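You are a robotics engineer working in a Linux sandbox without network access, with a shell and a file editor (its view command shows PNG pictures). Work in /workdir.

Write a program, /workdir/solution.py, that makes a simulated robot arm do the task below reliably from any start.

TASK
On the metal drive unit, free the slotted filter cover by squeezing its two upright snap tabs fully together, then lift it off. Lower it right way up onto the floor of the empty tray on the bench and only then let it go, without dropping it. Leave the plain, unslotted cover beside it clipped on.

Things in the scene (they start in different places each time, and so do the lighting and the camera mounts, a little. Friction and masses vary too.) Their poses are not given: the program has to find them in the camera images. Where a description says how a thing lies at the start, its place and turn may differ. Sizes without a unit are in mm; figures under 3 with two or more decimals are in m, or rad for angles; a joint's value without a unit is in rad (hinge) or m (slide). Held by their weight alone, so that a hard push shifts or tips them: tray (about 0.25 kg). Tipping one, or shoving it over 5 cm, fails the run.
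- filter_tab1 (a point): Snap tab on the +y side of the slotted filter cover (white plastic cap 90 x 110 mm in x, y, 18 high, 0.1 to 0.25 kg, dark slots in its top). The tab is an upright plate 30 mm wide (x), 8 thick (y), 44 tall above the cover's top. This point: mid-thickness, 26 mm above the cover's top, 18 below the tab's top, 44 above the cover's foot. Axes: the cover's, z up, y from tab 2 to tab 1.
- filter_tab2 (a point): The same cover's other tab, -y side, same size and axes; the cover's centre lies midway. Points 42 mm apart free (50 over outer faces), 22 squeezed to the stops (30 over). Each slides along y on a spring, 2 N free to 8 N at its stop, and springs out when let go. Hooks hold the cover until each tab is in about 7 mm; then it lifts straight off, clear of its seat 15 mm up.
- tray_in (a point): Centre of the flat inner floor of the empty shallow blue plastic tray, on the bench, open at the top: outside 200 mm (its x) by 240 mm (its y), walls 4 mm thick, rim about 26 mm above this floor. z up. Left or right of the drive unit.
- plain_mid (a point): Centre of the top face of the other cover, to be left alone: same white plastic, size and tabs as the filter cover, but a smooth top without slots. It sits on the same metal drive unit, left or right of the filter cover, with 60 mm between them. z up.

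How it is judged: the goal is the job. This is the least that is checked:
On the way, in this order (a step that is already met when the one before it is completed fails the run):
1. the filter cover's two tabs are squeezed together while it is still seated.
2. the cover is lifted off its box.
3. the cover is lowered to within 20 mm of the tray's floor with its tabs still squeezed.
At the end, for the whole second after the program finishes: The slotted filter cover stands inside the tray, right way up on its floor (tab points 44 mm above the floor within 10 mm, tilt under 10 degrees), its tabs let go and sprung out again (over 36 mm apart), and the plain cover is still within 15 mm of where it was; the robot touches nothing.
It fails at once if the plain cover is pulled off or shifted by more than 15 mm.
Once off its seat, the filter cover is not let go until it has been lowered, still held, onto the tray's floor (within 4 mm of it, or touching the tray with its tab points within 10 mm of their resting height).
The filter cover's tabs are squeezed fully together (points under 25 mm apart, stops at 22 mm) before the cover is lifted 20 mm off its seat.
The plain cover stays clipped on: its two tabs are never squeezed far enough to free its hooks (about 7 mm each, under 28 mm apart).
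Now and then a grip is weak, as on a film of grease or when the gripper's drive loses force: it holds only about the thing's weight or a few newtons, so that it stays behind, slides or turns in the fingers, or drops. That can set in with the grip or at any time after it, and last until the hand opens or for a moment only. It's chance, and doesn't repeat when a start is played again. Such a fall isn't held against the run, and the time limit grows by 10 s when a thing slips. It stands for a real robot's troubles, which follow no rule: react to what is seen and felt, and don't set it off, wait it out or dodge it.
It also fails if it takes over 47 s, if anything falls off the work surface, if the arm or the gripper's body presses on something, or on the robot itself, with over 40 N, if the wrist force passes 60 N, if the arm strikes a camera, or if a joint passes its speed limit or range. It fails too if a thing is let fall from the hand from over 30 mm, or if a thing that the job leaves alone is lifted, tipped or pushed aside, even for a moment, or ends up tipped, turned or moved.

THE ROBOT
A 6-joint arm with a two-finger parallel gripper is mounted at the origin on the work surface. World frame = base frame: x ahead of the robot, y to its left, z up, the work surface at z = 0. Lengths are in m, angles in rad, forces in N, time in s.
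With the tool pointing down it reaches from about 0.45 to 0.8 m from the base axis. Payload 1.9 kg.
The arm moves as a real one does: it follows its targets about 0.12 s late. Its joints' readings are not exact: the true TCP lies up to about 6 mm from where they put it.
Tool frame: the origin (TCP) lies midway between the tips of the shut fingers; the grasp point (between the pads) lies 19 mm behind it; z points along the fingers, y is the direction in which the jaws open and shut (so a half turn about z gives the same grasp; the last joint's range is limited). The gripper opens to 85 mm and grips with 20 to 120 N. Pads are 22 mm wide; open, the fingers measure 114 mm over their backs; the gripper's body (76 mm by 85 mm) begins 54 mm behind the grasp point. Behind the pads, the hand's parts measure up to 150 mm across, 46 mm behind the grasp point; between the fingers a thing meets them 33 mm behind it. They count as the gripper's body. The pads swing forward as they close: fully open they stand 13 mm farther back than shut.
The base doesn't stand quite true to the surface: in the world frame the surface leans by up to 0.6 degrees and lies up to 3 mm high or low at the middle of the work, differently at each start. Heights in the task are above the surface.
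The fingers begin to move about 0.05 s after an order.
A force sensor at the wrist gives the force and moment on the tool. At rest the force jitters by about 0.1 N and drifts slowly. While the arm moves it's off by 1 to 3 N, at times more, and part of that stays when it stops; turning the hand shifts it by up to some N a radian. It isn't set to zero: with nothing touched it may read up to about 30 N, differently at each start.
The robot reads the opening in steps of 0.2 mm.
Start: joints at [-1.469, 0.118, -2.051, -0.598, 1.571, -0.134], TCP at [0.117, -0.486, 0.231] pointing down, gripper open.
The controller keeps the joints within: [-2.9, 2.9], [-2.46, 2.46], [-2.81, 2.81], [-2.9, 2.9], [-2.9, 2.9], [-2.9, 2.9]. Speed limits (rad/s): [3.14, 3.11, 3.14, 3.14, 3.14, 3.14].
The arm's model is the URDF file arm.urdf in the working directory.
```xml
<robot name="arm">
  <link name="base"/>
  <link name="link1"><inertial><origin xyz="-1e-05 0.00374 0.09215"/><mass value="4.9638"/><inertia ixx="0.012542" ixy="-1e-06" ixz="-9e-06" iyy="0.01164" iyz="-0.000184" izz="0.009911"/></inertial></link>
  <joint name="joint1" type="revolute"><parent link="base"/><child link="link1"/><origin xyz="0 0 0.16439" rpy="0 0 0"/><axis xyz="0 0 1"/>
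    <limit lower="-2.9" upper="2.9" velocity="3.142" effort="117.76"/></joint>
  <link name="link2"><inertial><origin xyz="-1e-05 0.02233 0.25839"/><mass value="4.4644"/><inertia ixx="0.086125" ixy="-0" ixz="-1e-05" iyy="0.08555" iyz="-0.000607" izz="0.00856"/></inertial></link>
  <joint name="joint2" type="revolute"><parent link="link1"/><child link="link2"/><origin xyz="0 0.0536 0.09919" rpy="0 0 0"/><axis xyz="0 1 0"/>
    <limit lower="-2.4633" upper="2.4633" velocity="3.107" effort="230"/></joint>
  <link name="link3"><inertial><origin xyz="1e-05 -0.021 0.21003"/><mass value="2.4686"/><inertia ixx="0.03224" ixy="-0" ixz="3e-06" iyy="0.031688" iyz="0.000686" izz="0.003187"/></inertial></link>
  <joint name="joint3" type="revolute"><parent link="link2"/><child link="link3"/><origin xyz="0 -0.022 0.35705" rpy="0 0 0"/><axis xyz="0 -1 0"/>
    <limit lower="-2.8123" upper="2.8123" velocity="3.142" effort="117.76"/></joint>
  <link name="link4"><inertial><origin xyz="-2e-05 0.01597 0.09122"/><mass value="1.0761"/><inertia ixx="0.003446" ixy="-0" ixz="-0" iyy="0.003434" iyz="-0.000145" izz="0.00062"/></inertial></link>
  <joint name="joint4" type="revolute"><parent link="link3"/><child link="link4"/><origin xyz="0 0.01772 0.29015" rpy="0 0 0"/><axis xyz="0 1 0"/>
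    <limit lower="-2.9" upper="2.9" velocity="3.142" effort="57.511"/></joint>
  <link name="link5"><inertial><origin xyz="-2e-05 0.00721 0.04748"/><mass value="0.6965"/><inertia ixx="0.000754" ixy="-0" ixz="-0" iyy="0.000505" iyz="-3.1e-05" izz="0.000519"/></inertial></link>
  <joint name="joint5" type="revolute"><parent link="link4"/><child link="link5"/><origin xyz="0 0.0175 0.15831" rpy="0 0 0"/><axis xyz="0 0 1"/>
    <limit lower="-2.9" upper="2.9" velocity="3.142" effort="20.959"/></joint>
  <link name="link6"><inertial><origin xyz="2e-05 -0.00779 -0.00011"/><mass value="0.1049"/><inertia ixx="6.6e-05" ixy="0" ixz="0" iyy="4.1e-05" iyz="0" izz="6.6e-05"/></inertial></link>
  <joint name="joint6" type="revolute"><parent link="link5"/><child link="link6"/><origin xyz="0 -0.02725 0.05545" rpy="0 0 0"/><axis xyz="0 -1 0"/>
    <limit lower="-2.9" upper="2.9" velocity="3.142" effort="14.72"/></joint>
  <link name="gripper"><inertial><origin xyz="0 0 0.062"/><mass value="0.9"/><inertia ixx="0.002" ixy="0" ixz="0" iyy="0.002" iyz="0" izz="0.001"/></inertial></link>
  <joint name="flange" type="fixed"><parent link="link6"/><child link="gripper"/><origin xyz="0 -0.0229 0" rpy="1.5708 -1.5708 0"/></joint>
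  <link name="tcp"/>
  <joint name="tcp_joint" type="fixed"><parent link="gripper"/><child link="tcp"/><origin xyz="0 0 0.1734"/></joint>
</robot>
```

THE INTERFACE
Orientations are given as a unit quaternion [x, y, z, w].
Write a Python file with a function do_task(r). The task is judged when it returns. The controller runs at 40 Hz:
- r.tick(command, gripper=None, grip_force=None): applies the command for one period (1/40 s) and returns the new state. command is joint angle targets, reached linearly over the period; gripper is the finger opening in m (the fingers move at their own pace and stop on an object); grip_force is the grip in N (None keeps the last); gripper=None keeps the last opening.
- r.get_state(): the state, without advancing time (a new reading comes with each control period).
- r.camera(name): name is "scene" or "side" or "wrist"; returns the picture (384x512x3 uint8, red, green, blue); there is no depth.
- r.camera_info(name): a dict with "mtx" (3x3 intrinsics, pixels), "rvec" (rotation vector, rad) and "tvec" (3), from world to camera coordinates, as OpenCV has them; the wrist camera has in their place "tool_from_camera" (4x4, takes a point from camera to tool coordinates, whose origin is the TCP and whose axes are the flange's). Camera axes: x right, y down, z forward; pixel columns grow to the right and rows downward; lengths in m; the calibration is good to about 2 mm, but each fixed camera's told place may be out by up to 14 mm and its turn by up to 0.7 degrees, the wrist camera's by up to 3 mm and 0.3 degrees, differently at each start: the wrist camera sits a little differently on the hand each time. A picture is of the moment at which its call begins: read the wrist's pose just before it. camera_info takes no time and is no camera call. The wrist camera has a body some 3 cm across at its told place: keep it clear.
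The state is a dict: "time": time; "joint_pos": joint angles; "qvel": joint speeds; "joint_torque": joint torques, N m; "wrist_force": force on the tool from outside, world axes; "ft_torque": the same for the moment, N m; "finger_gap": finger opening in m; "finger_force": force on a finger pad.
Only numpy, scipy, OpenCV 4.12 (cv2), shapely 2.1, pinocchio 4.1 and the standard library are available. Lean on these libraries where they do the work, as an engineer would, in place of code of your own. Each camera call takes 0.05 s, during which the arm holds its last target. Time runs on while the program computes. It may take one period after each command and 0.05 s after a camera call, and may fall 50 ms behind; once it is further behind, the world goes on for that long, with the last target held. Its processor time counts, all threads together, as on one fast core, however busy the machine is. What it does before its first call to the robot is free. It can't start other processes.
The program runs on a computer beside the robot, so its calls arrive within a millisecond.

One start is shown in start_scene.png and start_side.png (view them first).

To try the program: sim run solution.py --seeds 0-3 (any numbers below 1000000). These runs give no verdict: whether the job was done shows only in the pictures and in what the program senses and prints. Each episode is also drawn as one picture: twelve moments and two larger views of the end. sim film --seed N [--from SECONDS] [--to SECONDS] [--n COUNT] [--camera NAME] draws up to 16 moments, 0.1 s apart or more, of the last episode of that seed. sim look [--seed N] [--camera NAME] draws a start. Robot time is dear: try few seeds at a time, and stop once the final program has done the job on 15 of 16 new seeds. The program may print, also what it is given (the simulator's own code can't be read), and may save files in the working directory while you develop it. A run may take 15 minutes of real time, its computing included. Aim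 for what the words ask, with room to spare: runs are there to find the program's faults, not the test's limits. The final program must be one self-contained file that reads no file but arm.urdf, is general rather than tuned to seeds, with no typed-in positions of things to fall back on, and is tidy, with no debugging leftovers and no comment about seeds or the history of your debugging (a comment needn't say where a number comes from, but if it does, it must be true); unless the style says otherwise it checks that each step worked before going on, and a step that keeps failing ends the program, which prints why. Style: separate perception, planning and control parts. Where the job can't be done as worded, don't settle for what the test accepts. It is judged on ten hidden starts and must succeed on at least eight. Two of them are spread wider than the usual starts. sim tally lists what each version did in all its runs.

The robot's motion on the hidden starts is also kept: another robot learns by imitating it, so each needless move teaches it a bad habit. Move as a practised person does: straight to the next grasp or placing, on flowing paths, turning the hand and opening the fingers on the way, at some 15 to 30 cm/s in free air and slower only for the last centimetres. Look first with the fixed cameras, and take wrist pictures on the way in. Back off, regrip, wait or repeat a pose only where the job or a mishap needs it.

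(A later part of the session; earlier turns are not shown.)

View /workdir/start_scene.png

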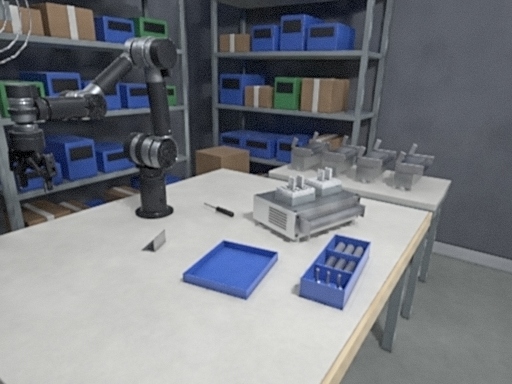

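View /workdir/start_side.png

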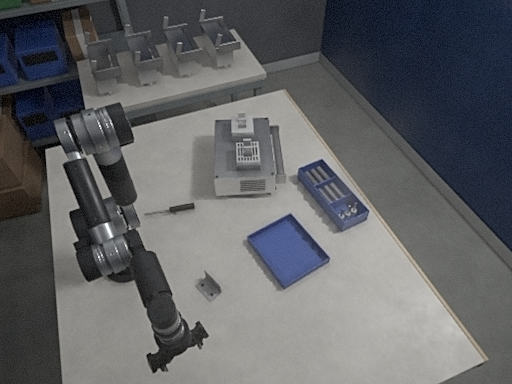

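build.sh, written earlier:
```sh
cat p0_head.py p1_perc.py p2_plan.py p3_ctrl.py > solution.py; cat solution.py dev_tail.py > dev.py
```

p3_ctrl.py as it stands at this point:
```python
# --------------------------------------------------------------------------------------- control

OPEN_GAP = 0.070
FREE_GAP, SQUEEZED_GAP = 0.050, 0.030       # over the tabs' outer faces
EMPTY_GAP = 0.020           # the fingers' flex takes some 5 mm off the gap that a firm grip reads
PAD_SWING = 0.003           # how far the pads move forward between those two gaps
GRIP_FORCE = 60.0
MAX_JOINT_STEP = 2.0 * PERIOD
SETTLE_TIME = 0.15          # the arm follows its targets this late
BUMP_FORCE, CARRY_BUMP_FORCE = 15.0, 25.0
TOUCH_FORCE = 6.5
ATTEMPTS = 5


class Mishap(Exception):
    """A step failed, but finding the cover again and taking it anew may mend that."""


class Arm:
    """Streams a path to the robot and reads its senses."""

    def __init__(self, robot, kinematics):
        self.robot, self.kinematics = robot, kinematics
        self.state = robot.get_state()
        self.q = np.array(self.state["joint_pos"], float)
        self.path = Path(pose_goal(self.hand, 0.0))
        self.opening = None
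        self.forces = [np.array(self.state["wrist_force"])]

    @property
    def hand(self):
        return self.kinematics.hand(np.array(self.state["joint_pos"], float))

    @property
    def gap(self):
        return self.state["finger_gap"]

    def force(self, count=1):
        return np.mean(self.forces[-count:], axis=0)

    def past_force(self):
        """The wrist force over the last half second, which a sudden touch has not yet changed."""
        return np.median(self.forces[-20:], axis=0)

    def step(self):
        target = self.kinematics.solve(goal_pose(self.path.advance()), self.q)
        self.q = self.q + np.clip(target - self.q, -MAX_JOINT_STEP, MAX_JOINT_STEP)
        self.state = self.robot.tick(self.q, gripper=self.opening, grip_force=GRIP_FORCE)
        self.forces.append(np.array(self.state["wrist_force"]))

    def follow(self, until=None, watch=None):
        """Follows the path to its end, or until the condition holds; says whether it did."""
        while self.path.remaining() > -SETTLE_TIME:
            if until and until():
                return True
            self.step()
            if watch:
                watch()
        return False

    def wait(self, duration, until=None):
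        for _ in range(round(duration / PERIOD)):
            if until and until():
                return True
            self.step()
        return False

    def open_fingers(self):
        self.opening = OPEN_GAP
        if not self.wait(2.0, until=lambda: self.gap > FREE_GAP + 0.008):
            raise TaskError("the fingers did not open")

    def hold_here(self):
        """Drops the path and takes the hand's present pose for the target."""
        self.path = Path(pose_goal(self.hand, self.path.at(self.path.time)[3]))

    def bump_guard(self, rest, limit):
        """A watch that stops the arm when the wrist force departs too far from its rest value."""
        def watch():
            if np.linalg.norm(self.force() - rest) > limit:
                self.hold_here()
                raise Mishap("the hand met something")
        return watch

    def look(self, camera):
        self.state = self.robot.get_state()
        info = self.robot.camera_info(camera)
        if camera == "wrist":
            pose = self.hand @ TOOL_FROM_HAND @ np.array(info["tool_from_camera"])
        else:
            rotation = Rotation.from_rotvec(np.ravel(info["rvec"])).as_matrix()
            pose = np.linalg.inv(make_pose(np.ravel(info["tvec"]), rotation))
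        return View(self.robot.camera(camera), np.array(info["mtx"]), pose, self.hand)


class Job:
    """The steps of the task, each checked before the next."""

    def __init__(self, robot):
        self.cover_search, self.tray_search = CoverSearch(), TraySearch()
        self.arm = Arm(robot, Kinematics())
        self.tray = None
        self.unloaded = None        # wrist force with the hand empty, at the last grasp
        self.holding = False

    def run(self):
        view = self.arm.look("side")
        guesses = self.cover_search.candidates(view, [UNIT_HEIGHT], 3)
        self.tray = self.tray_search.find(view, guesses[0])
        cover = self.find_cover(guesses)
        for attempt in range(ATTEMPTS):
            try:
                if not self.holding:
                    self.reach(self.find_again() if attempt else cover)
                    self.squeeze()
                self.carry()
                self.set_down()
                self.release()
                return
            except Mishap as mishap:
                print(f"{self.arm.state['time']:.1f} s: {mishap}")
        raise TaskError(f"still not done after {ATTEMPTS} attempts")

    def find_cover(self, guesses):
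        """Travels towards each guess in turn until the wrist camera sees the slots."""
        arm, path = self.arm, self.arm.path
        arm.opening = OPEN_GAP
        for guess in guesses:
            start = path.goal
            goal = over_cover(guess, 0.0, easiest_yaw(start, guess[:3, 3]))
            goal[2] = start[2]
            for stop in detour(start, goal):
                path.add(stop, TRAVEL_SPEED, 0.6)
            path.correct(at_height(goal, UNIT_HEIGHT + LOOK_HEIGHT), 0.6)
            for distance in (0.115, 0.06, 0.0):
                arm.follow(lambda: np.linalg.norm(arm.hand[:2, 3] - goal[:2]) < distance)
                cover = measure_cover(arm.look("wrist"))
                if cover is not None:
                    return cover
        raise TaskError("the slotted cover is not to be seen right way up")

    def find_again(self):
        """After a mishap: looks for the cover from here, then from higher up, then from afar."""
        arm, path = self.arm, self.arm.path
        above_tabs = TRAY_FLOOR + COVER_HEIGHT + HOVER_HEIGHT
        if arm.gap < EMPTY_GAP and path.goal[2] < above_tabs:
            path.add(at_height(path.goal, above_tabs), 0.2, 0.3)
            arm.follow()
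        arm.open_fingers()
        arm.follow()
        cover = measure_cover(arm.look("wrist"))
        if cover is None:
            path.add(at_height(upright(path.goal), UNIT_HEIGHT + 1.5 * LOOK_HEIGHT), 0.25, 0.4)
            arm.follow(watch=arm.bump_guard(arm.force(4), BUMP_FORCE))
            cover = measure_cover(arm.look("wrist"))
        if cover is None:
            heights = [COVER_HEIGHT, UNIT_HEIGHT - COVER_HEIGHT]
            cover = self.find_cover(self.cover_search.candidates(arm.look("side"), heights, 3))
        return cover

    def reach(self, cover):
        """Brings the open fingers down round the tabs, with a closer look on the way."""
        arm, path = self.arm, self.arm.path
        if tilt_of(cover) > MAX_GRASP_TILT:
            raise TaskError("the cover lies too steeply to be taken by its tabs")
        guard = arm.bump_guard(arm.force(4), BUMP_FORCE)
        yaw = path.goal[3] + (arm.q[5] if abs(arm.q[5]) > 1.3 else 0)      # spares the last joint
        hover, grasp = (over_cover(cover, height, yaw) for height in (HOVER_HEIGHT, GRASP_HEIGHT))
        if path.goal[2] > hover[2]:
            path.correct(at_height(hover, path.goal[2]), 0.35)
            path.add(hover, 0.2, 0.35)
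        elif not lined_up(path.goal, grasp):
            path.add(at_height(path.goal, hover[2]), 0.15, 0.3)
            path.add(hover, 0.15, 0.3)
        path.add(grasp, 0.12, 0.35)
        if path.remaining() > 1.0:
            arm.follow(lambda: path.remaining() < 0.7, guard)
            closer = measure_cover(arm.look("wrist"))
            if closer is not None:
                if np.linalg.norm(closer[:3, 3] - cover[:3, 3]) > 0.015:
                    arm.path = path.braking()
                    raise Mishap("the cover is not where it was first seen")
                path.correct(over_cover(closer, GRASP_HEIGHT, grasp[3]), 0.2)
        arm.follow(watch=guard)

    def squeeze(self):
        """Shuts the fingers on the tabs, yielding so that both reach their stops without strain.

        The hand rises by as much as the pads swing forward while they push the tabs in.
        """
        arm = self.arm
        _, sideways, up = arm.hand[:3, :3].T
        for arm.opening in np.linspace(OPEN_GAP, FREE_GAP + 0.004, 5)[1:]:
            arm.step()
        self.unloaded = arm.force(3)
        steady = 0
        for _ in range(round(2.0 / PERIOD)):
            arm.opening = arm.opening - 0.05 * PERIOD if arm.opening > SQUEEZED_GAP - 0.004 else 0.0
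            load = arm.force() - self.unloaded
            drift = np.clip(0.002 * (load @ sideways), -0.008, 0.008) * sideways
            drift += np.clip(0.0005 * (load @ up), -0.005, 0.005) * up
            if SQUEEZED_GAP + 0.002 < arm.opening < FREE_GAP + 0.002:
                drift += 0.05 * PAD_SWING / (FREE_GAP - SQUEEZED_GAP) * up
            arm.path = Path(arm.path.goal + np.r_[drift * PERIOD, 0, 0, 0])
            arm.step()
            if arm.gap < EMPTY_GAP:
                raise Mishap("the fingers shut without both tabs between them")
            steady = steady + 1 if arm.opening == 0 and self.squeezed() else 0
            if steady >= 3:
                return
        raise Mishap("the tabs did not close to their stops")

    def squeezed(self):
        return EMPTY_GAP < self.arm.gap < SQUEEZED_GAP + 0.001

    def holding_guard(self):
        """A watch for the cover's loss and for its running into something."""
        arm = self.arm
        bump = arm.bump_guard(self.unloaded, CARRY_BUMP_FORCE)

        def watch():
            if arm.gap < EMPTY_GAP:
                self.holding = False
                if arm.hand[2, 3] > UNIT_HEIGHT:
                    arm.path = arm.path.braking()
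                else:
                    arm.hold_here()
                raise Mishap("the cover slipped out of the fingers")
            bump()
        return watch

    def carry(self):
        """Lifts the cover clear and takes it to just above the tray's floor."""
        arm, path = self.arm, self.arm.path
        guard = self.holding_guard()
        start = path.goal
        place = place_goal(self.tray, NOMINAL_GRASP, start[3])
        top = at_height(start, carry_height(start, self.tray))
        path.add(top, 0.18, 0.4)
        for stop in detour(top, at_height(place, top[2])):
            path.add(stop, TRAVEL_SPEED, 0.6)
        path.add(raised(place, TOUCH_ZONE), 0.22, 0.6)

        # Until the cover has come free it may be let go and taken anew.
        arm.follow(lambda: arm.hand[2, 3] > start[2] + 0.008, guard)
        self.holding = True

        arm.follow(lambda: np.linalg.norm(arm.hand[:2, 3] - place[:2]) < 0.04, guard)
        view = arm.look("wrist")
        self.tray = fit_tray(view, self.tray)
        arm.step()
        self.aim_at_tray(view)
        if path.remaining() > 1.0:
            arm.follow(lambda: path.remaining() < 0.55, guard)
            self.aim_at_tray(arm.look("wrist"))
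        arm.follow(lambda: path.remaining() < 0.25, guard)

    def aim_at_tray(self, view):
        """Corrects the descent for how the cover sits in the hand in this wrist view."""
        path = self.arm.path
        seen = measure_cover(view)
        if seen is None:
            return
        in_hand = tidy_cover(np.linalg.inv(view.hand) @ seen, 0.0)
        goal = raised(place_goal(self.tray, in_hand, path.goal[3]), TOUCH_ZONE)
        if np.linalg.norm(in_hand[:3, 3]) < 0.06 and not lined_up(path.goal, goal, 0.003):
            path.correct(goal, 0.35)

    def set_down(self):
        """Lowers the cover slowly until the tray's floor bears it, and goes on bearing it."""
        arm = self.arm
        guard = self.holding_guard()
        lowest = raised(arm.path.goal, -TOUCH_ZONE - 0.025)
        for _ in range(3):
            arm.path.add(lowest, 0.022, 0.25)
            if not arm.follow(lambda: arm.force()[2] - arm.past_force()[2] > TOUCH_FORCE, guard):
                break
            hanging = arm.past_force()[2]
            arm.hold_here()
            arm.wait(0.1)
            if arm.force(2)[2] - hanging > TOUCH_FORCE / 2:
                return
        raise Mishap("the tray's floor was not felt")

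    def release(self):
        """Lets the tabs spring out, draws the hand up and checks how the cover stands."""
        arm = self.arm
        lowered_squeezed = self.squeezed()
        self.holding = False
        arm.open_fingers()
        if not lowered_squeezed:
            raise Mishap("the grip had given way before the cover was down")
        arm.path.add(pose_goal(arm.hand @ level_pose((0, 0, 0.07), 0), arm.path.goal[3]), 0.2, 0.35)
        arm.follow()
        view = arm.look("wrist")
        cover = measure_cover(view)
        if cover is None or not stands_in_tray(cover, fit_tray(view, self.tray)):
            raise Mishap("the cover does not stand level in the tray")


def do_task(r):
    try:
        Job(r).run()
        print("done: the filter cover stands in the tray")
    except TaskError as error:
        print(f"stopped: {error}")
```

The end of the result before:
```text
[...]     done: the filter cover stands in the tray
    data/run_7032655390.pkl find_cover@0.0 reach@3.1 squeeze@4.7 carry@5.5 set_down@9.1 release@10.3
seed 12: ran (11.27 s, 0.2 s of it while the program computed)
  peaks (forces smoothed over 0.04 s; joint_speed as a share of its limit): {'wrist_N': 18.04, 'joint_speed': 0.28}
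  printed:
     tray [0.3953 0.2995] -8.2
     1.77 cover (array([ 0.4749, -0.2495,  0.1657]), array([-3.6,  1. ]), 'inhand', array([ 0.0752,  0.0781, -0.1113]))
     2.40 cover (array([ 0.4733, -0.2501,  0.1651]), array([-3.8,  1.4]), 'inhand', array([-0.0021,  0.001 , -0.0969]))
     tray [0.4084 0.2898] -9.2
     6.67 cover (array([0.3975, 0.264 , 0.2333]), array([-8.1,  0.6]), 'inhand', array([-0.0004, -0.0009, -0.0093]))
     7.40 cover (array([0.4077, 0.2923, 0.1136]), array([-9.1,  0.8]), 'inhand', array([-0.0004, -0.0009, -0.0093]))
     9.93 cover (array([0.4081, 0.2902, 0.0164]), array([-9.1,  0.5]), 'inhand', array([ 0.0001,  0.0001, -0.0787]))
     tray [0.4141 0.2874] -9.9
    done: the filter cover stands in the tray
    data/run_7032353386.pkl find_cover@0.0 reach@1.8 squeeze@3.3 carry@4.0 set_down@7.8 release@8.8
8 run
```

```bash
cd /workdir; python3 - <<'E'
s=open('p3_ctrl.py').read()
a=s.index("    def bump_guard"); b=s.index("    def look(")
s=s[:a]+'''    def load(self, count=1):
        """The wrist force less what the free, empty hand read when it was last tared."""
        return self.force(count) - self.tare

    def bump_guard(self, limit):
        """A watch that stops the arm when the load passes the limit; it may back out of a bump."""
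        limit = max(limit, np.linalg.norm(self.load()) + 8.0)

        def watch():
            if np.linalg.norm(self.load()) > limit:
                self.hold_here()
                raise Mishap("the hand met something")
        return watch

'''+s[b:]
s=s.replace('''        self.forces = [np.array(self.state["wrist_force"])]
''','''        self.forces = [np.array(self.state["wrist_force"])]
        self.tare = self.force()
''')
s=s.replace("        self.unloaded = None        # wrist force with the hand empty, at the last grasp\n","")
s=s.replace("arm.bump_guard(arm.force(4), ","arm.bump_guard(").replace("bump_guard(self.unloaded, ","bump_guard(")
s=s.replace("self.unloaded = arm.force(3)","arm.tare = arm.force(3)").replace("load = arm.force() - self.unloaded","load = arm.load()")
s=s.replace('''                if cover is not None:
                    return cover
''','''                if cover is not None:
                    arm.tare = arm.force(8)
                    return cover
''')
open('p3_ctrl.py','w').write(s)
E
cat > inj_tail.py <<'E'

class Inj:
    def __init__(s,r): s.r=r; s.t0=None; s.done=False; s.when=None
    def __getattr__(s,n): return getattr(s.r,n)
    def tick(s,q,gripper=None,grip_force=None):
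        t=s.r.get_state()['time']; c=[m[1] for m in LOG['marks'] if m[0]=='carry']
        if s.when is None: s.when=WHEN[int(np.random.default_rng().integers(len(WHEN)))]; print('inject at carry +',s.when)
        if c and s.t0 is None and t>c[0]+s.when: s.t0=t
        if s.t0 is not None and not s.done:
            if gripper>0.06: s.done=True
            else:
                st=dict(s.r.tick(q,gripper=0.058,grip_force=grip_force))
                if t>s.t0+0.25: st['finger_gap']=0.0
                return st
        return s.r.tick(q,gripper=gripper,grip_force=grip_force)
_do2=do_task
def do_task(r): _do2(Inj(r))
E
sh build.sh; i=5; for w in 0.05 0.6 0.9 1.2 1.6 2.3; do (cat dev.py; echo "WHEN=[$w]"; cat inj_tail.py) > inj.py; sim run inj.py --seeds $i | grep -v '^     tray'; i=$((i+1)); done
```

```text
seed 5: ran (13.63 s, 0.13 s of it while the program computed)
  peaks (forces smoothed over 0.04 s; joint_speed as a share of its limit): {'wrist_N': 19.14, 'joint_speed': 0.26}
  printed:
    inject at carry + 0.05
     2.13 cover (array([ 0.4982, -0.092 ,  0.1579]), array([-10.7,   1.2]), 'inhand', array([ 0.0456,  0.0946, -0.1168]))
     2.78 cover (array([ 0.4972, -0.0929,  0.158 ]), array([-10.3,   1.1]), 'inhand', array([-0.0027,  0.    , -0.0999]))
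    4.8 s: the cover slipped out of the fingers
     5.21 cover (array([ 0.4949, -0.0933,  0.1583]), array([-10.3,   0.7]), 'inhand', array([-0.0021, -0.001 , -0.0652]))
     5.58 cover (array([ 0.495 , -0.0933,  0.1585]), array([-10.4,   0.7]), 'inhand', array([-0.0017, -0.0002, -0.0654]))
     8.91 cover (array([0.4896, 0.1392, 0.2322]), array([-10.1,   1.2]), 'inhand', array([-0.0004, -0.0019, -0.0102]))
     9.66 cover (array([0.4924, 0.1708, 0.1103]), array([-10.4,   1.1]), 'inhand', array([-0.0004, -0.0019, -0.0102]))
     12.28 cover (array([0.4915, 0.1685, 0.014 ]), array([-10.4,   0.4]), 'inhand', array([ 0.0003, -0.0015, -0.0796]))
    done: the filter cover stands in the tray
    data/run_7073477617.pkl find_cover@0.0 reach@2.1 squeeze@3.7 carry@4.4 find_again@4.8 reach@5.2 squeeze@6.5 carry@7.2 set_down@10.0 release@11.1
seed 5 drawn, picture: /workdir/pics/film_46_5.png
1 run
seed 6: ran (18.45 s)
  peaks (forces smoothed over 0.04 s; joint_speed as a share of its limit): {'wrist_N': 14.33, 'joint_speed': 0.54}
  printed:
    inject at carry + 0.6
     2.73 cover (array([0.5667, 0.1029, 0.165 ]), array([-3.1,  0.9]), 'inhand', array([ 0.0328,  0.0807, -0.1111]))
     3.35 cover (array([0.5663, 0.1015, 0.1647]), array([-2.8,  1.6]), 'inhand', array([-0.0014, -0.0002, -0.0994]))
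    5.9 s: the cover slipped out of the fingers
     6.33 cover (array([ 0.4724, -0.0568,  0.0954]), array([65.9, 38.1]), 'inhand', array([-0.0622, -0.0635, -0.1528]))
     8.22 cover (array([ 0.4497, -0.109 ,  0.014 ]), array([82.8,  1.2]), 'inhand', array([-0.1128, -0.0185, -0.1242]))
    8.2 s: the cover is not where it was first seen
     8.68 cover (array([ 0.4498, -0.1091,  0.0139]), array([82.7,  2.7]), 'inhand', array([-0.0885, -0.01  , -0.0884]))
     11.97 cover (array([ 0.4466, -0.1056,  0.0159]), array([-96.9,   2.1]), 'inhand', array([-0.0019, -0.007 , -0.0984]))
     14.75 cover (array([ 0.4583, -0.2198,  0.0727]), array([-94.9,   0.9]), 'inhand', array([ 0.0015, -0.0023, -0.0099]))
     17.10 cover (array([ 0.4473, -0.2783,  0.0189]), array([-93.1,   0.3]), 'inhand', array([ 0.0017, -0.0008, -0.0796]))
    done: the filter cover stands in the tray
    data/run_7092613123.pkl find_cover@0.0 reach@2.7 squeeze@4.2 carry@5.0 find_again@5.9 reach@6.3 find_again@8.2 reach@8.7 squeeze@12.9 carry@13.6 set_down@15.1 release@15.9
seed 6 drawn, picture: /workdir/pics/film_47_6.png
1 run
seed 7: ran (13.25 s)
  peaks (forces smoothed over 0.04 s; joint_speed as a share of its limit): {'wrist_N': 9.63, 'joint_speed': 0.27}
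  printed:
    inject at carry + 0.9
     2.10 cover (array([ 0.4814, -0.0472,  0.1628]), array([8.5, 1. ]), 'inhand', array([ 0.0585,  0.0786, -0.1126]))
     2.73 cover (array([ 0.4806, -0.049 ,  0.1633]), array([8.7, 0.5]), 'inhand', array([-0.0023,  0.0002, -0.0977]))
    5.6 s: the cover slipped out of the fingers
     6.00 cover None
     6.95 cover None
     7.05 cover None
     7.60 cover None
     8.22 cover None
     9.80 cover None
     10.07 cover None
     10.70 cover None
     10.75 cover None
     11.25 cover None
     11.90 cover None
    stopped: the slotted cover is not to be seen right way up
    data/run_7108675346.pkl find_cover@0.0 reach@2.1 squeeze@3.6 carry@4.4 find_again@5.6 find_cover@7.0
seed 7 drawn, picture: /workdir/pics/film_48_7.png
1 run
seed 8: ran (16.92 s, 0.12 s of it while the program computed)
  peaks (forces smoothed over 0.04 s; joint_speed as a share of its limit): {'wrist_N': 10.29, 'joint_speed': 0.64}
  printed:
    inject at carry + 1.2
     3.48 cover (array([0.5719, 0.3896, 0.1592]), array([28.6,  1.1]), 'inhand', array([ 0.0735,  0.103 , -0.1183]))
     4.12 cover (array([0.571 , 0.3864, 0.1584]), array([28.7,  1.6]), 'inhand', array([-0.002 , -0.0017, -0.0997]))
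    7.3 s: the cover slipped out of the fingers
     7.70 cover None
     8.65 cover None
     8.87 cover None
     9.44 cover None
     10.07 cover None
     11.64 cover None
     11.89 cover None
     12.47 cover None
     14.67 cover None
     14.94 cover None
     15.57 cover None
    stopped: the slotted cover is not to be seen right way up
    data/run_7129999115.pkl find_cover@0.0 reach@3.5 squeeze@5.0 carry@5.8 find_again@7.3 find_cover@8.7
seed 8 drawn, picture: /workdir/pics/film_49_8.png
1 run
seed 9: stopped at 7.64 s: the force at the wrist passed 60 N (7.64 s)
  peaks (forces smoothed over 0.04 s; joint_speed as a share of its limit): {'wrist_N': 66.58, 'joint_speed': 0.27}
  printed:
    inject at carry + 1.6
     1.27 cover (array([ 0.4083, -0.3464,  0.1633]), array([-9.1,  0.5]), 'inhand', array([ 0.0722,  0.0874, -0.1151]))
     1.95 cover (array([ 0.4065, -0.3483,  0.1622]), array([-8.9,  1.5]), 'inhand', array([-0.0027,  0.    , -0.0989]))
    5.5 s: the cover slipped out of the fingers
     5.92 cover (array([ 0.4823, -0.0319,  0.0089]), array([-0.2,  1. ]), 'inhand', array([-0.0158, -0.0613, -0.2392]))
     7.30 cover (array([ 0.4827, -0.0313,  0.0112]), array([0.1, 1.4]), 'inhand', array([-0.0014,  0.0007, -0.0959]))
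    7.6 s: the hand met something
    data/run_7141302174.pkl find_cover@0.0 reach@1.3 squeeze@2.9 carry@3.6 find_again@5.5 reach@5.9 find_again@7.6
seed 9 drawn, picture: /workdir/pics/film_50_9.png
1 run
seed 10: ran (15.6 s)
  peaks (forces smoothed over 0.04 s; joint_speed as a share of its limit): {'wrist_N': 9.46, 'joint_speed': 0.38}
  printed:
    inject at carry + 2.3
     2.80 cover (array([0.5168, 0.1523, 0.1617]), array([-11.7,   0.6]), 'inhand', array([ 0.0174,  0.0819, -0.1128]))
     3.45 cover (array([0.5156, 0.1507, 0.1606]), array([-11.5,   1.9]), 'inhand', array([-0.0028, -0.0015, -0.0971]))
     6.88 cover (array([ 0.5485, -0.1139,  0.2355]), array([3.4, 0.8]), 'inhand', array([ 0.0003,  0.0007, -0.009 ]))
     7.62 cover (array([ 0.5446, -0.1728,  0.1156]), array([7.6, 0.8]), 'inhand', array([ 0.0004,  0.0007, -0.0057]))
    7.7 s: the cover slipped out of the fingers
     7.85 cover (array([ 0.5296, -0.1825,  0.0274]), array([ 6.9, 12.3]), 'inhand', array([-0.0139, -0.0081, -0.0712]))
     8.32 cover (array([ 0.5203, -0.1847,  0.014 ]), array([1.7, 0.8]), 'inhand', array([-0.011 ,  0.0011, -0.0932]))
    8.3 s: the cover is not where it was first seen
     8.78 cover (array([ 0.52  , -0.185 ,  0.0148]), array([1.6, 1. ]), 'inhand', array([-0.0042,  0.0013, -0.0726]))
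     9.28 cover (array([ 0.5206, -0.1845,  0.0143]), array([1.5, 1.5]), 'inhand', array([-0.003 , -0.0022, -0.0686]))
     11.28 cover (array([ 0.5198, -0.1832,  0.0252]), array([1.5, 1.2]), 'inhand', array([ 0.0001,  0.0009, -0.0105]))
     14.25 cover (array([ 0.5702, -0.1848,  0.0126]), array([3.4, 0.9]), 'inhand', array([ 0.0004,  0.0008, -0.0812]))
    done: the filter cover stands in the tray
    data/run_7157177707.pkl find_cover@0.0 reach@2.8 squeeze@4.3 carry@5.1 find_again@7.7 reach@7.8 find_again@8.3 reach@8.8 squeeze@10.2 carry@10.9 set_down@11.9 release@13.1
seed 10 drawn, picture: /workdir/pics/film_51_10.png
1 run
```

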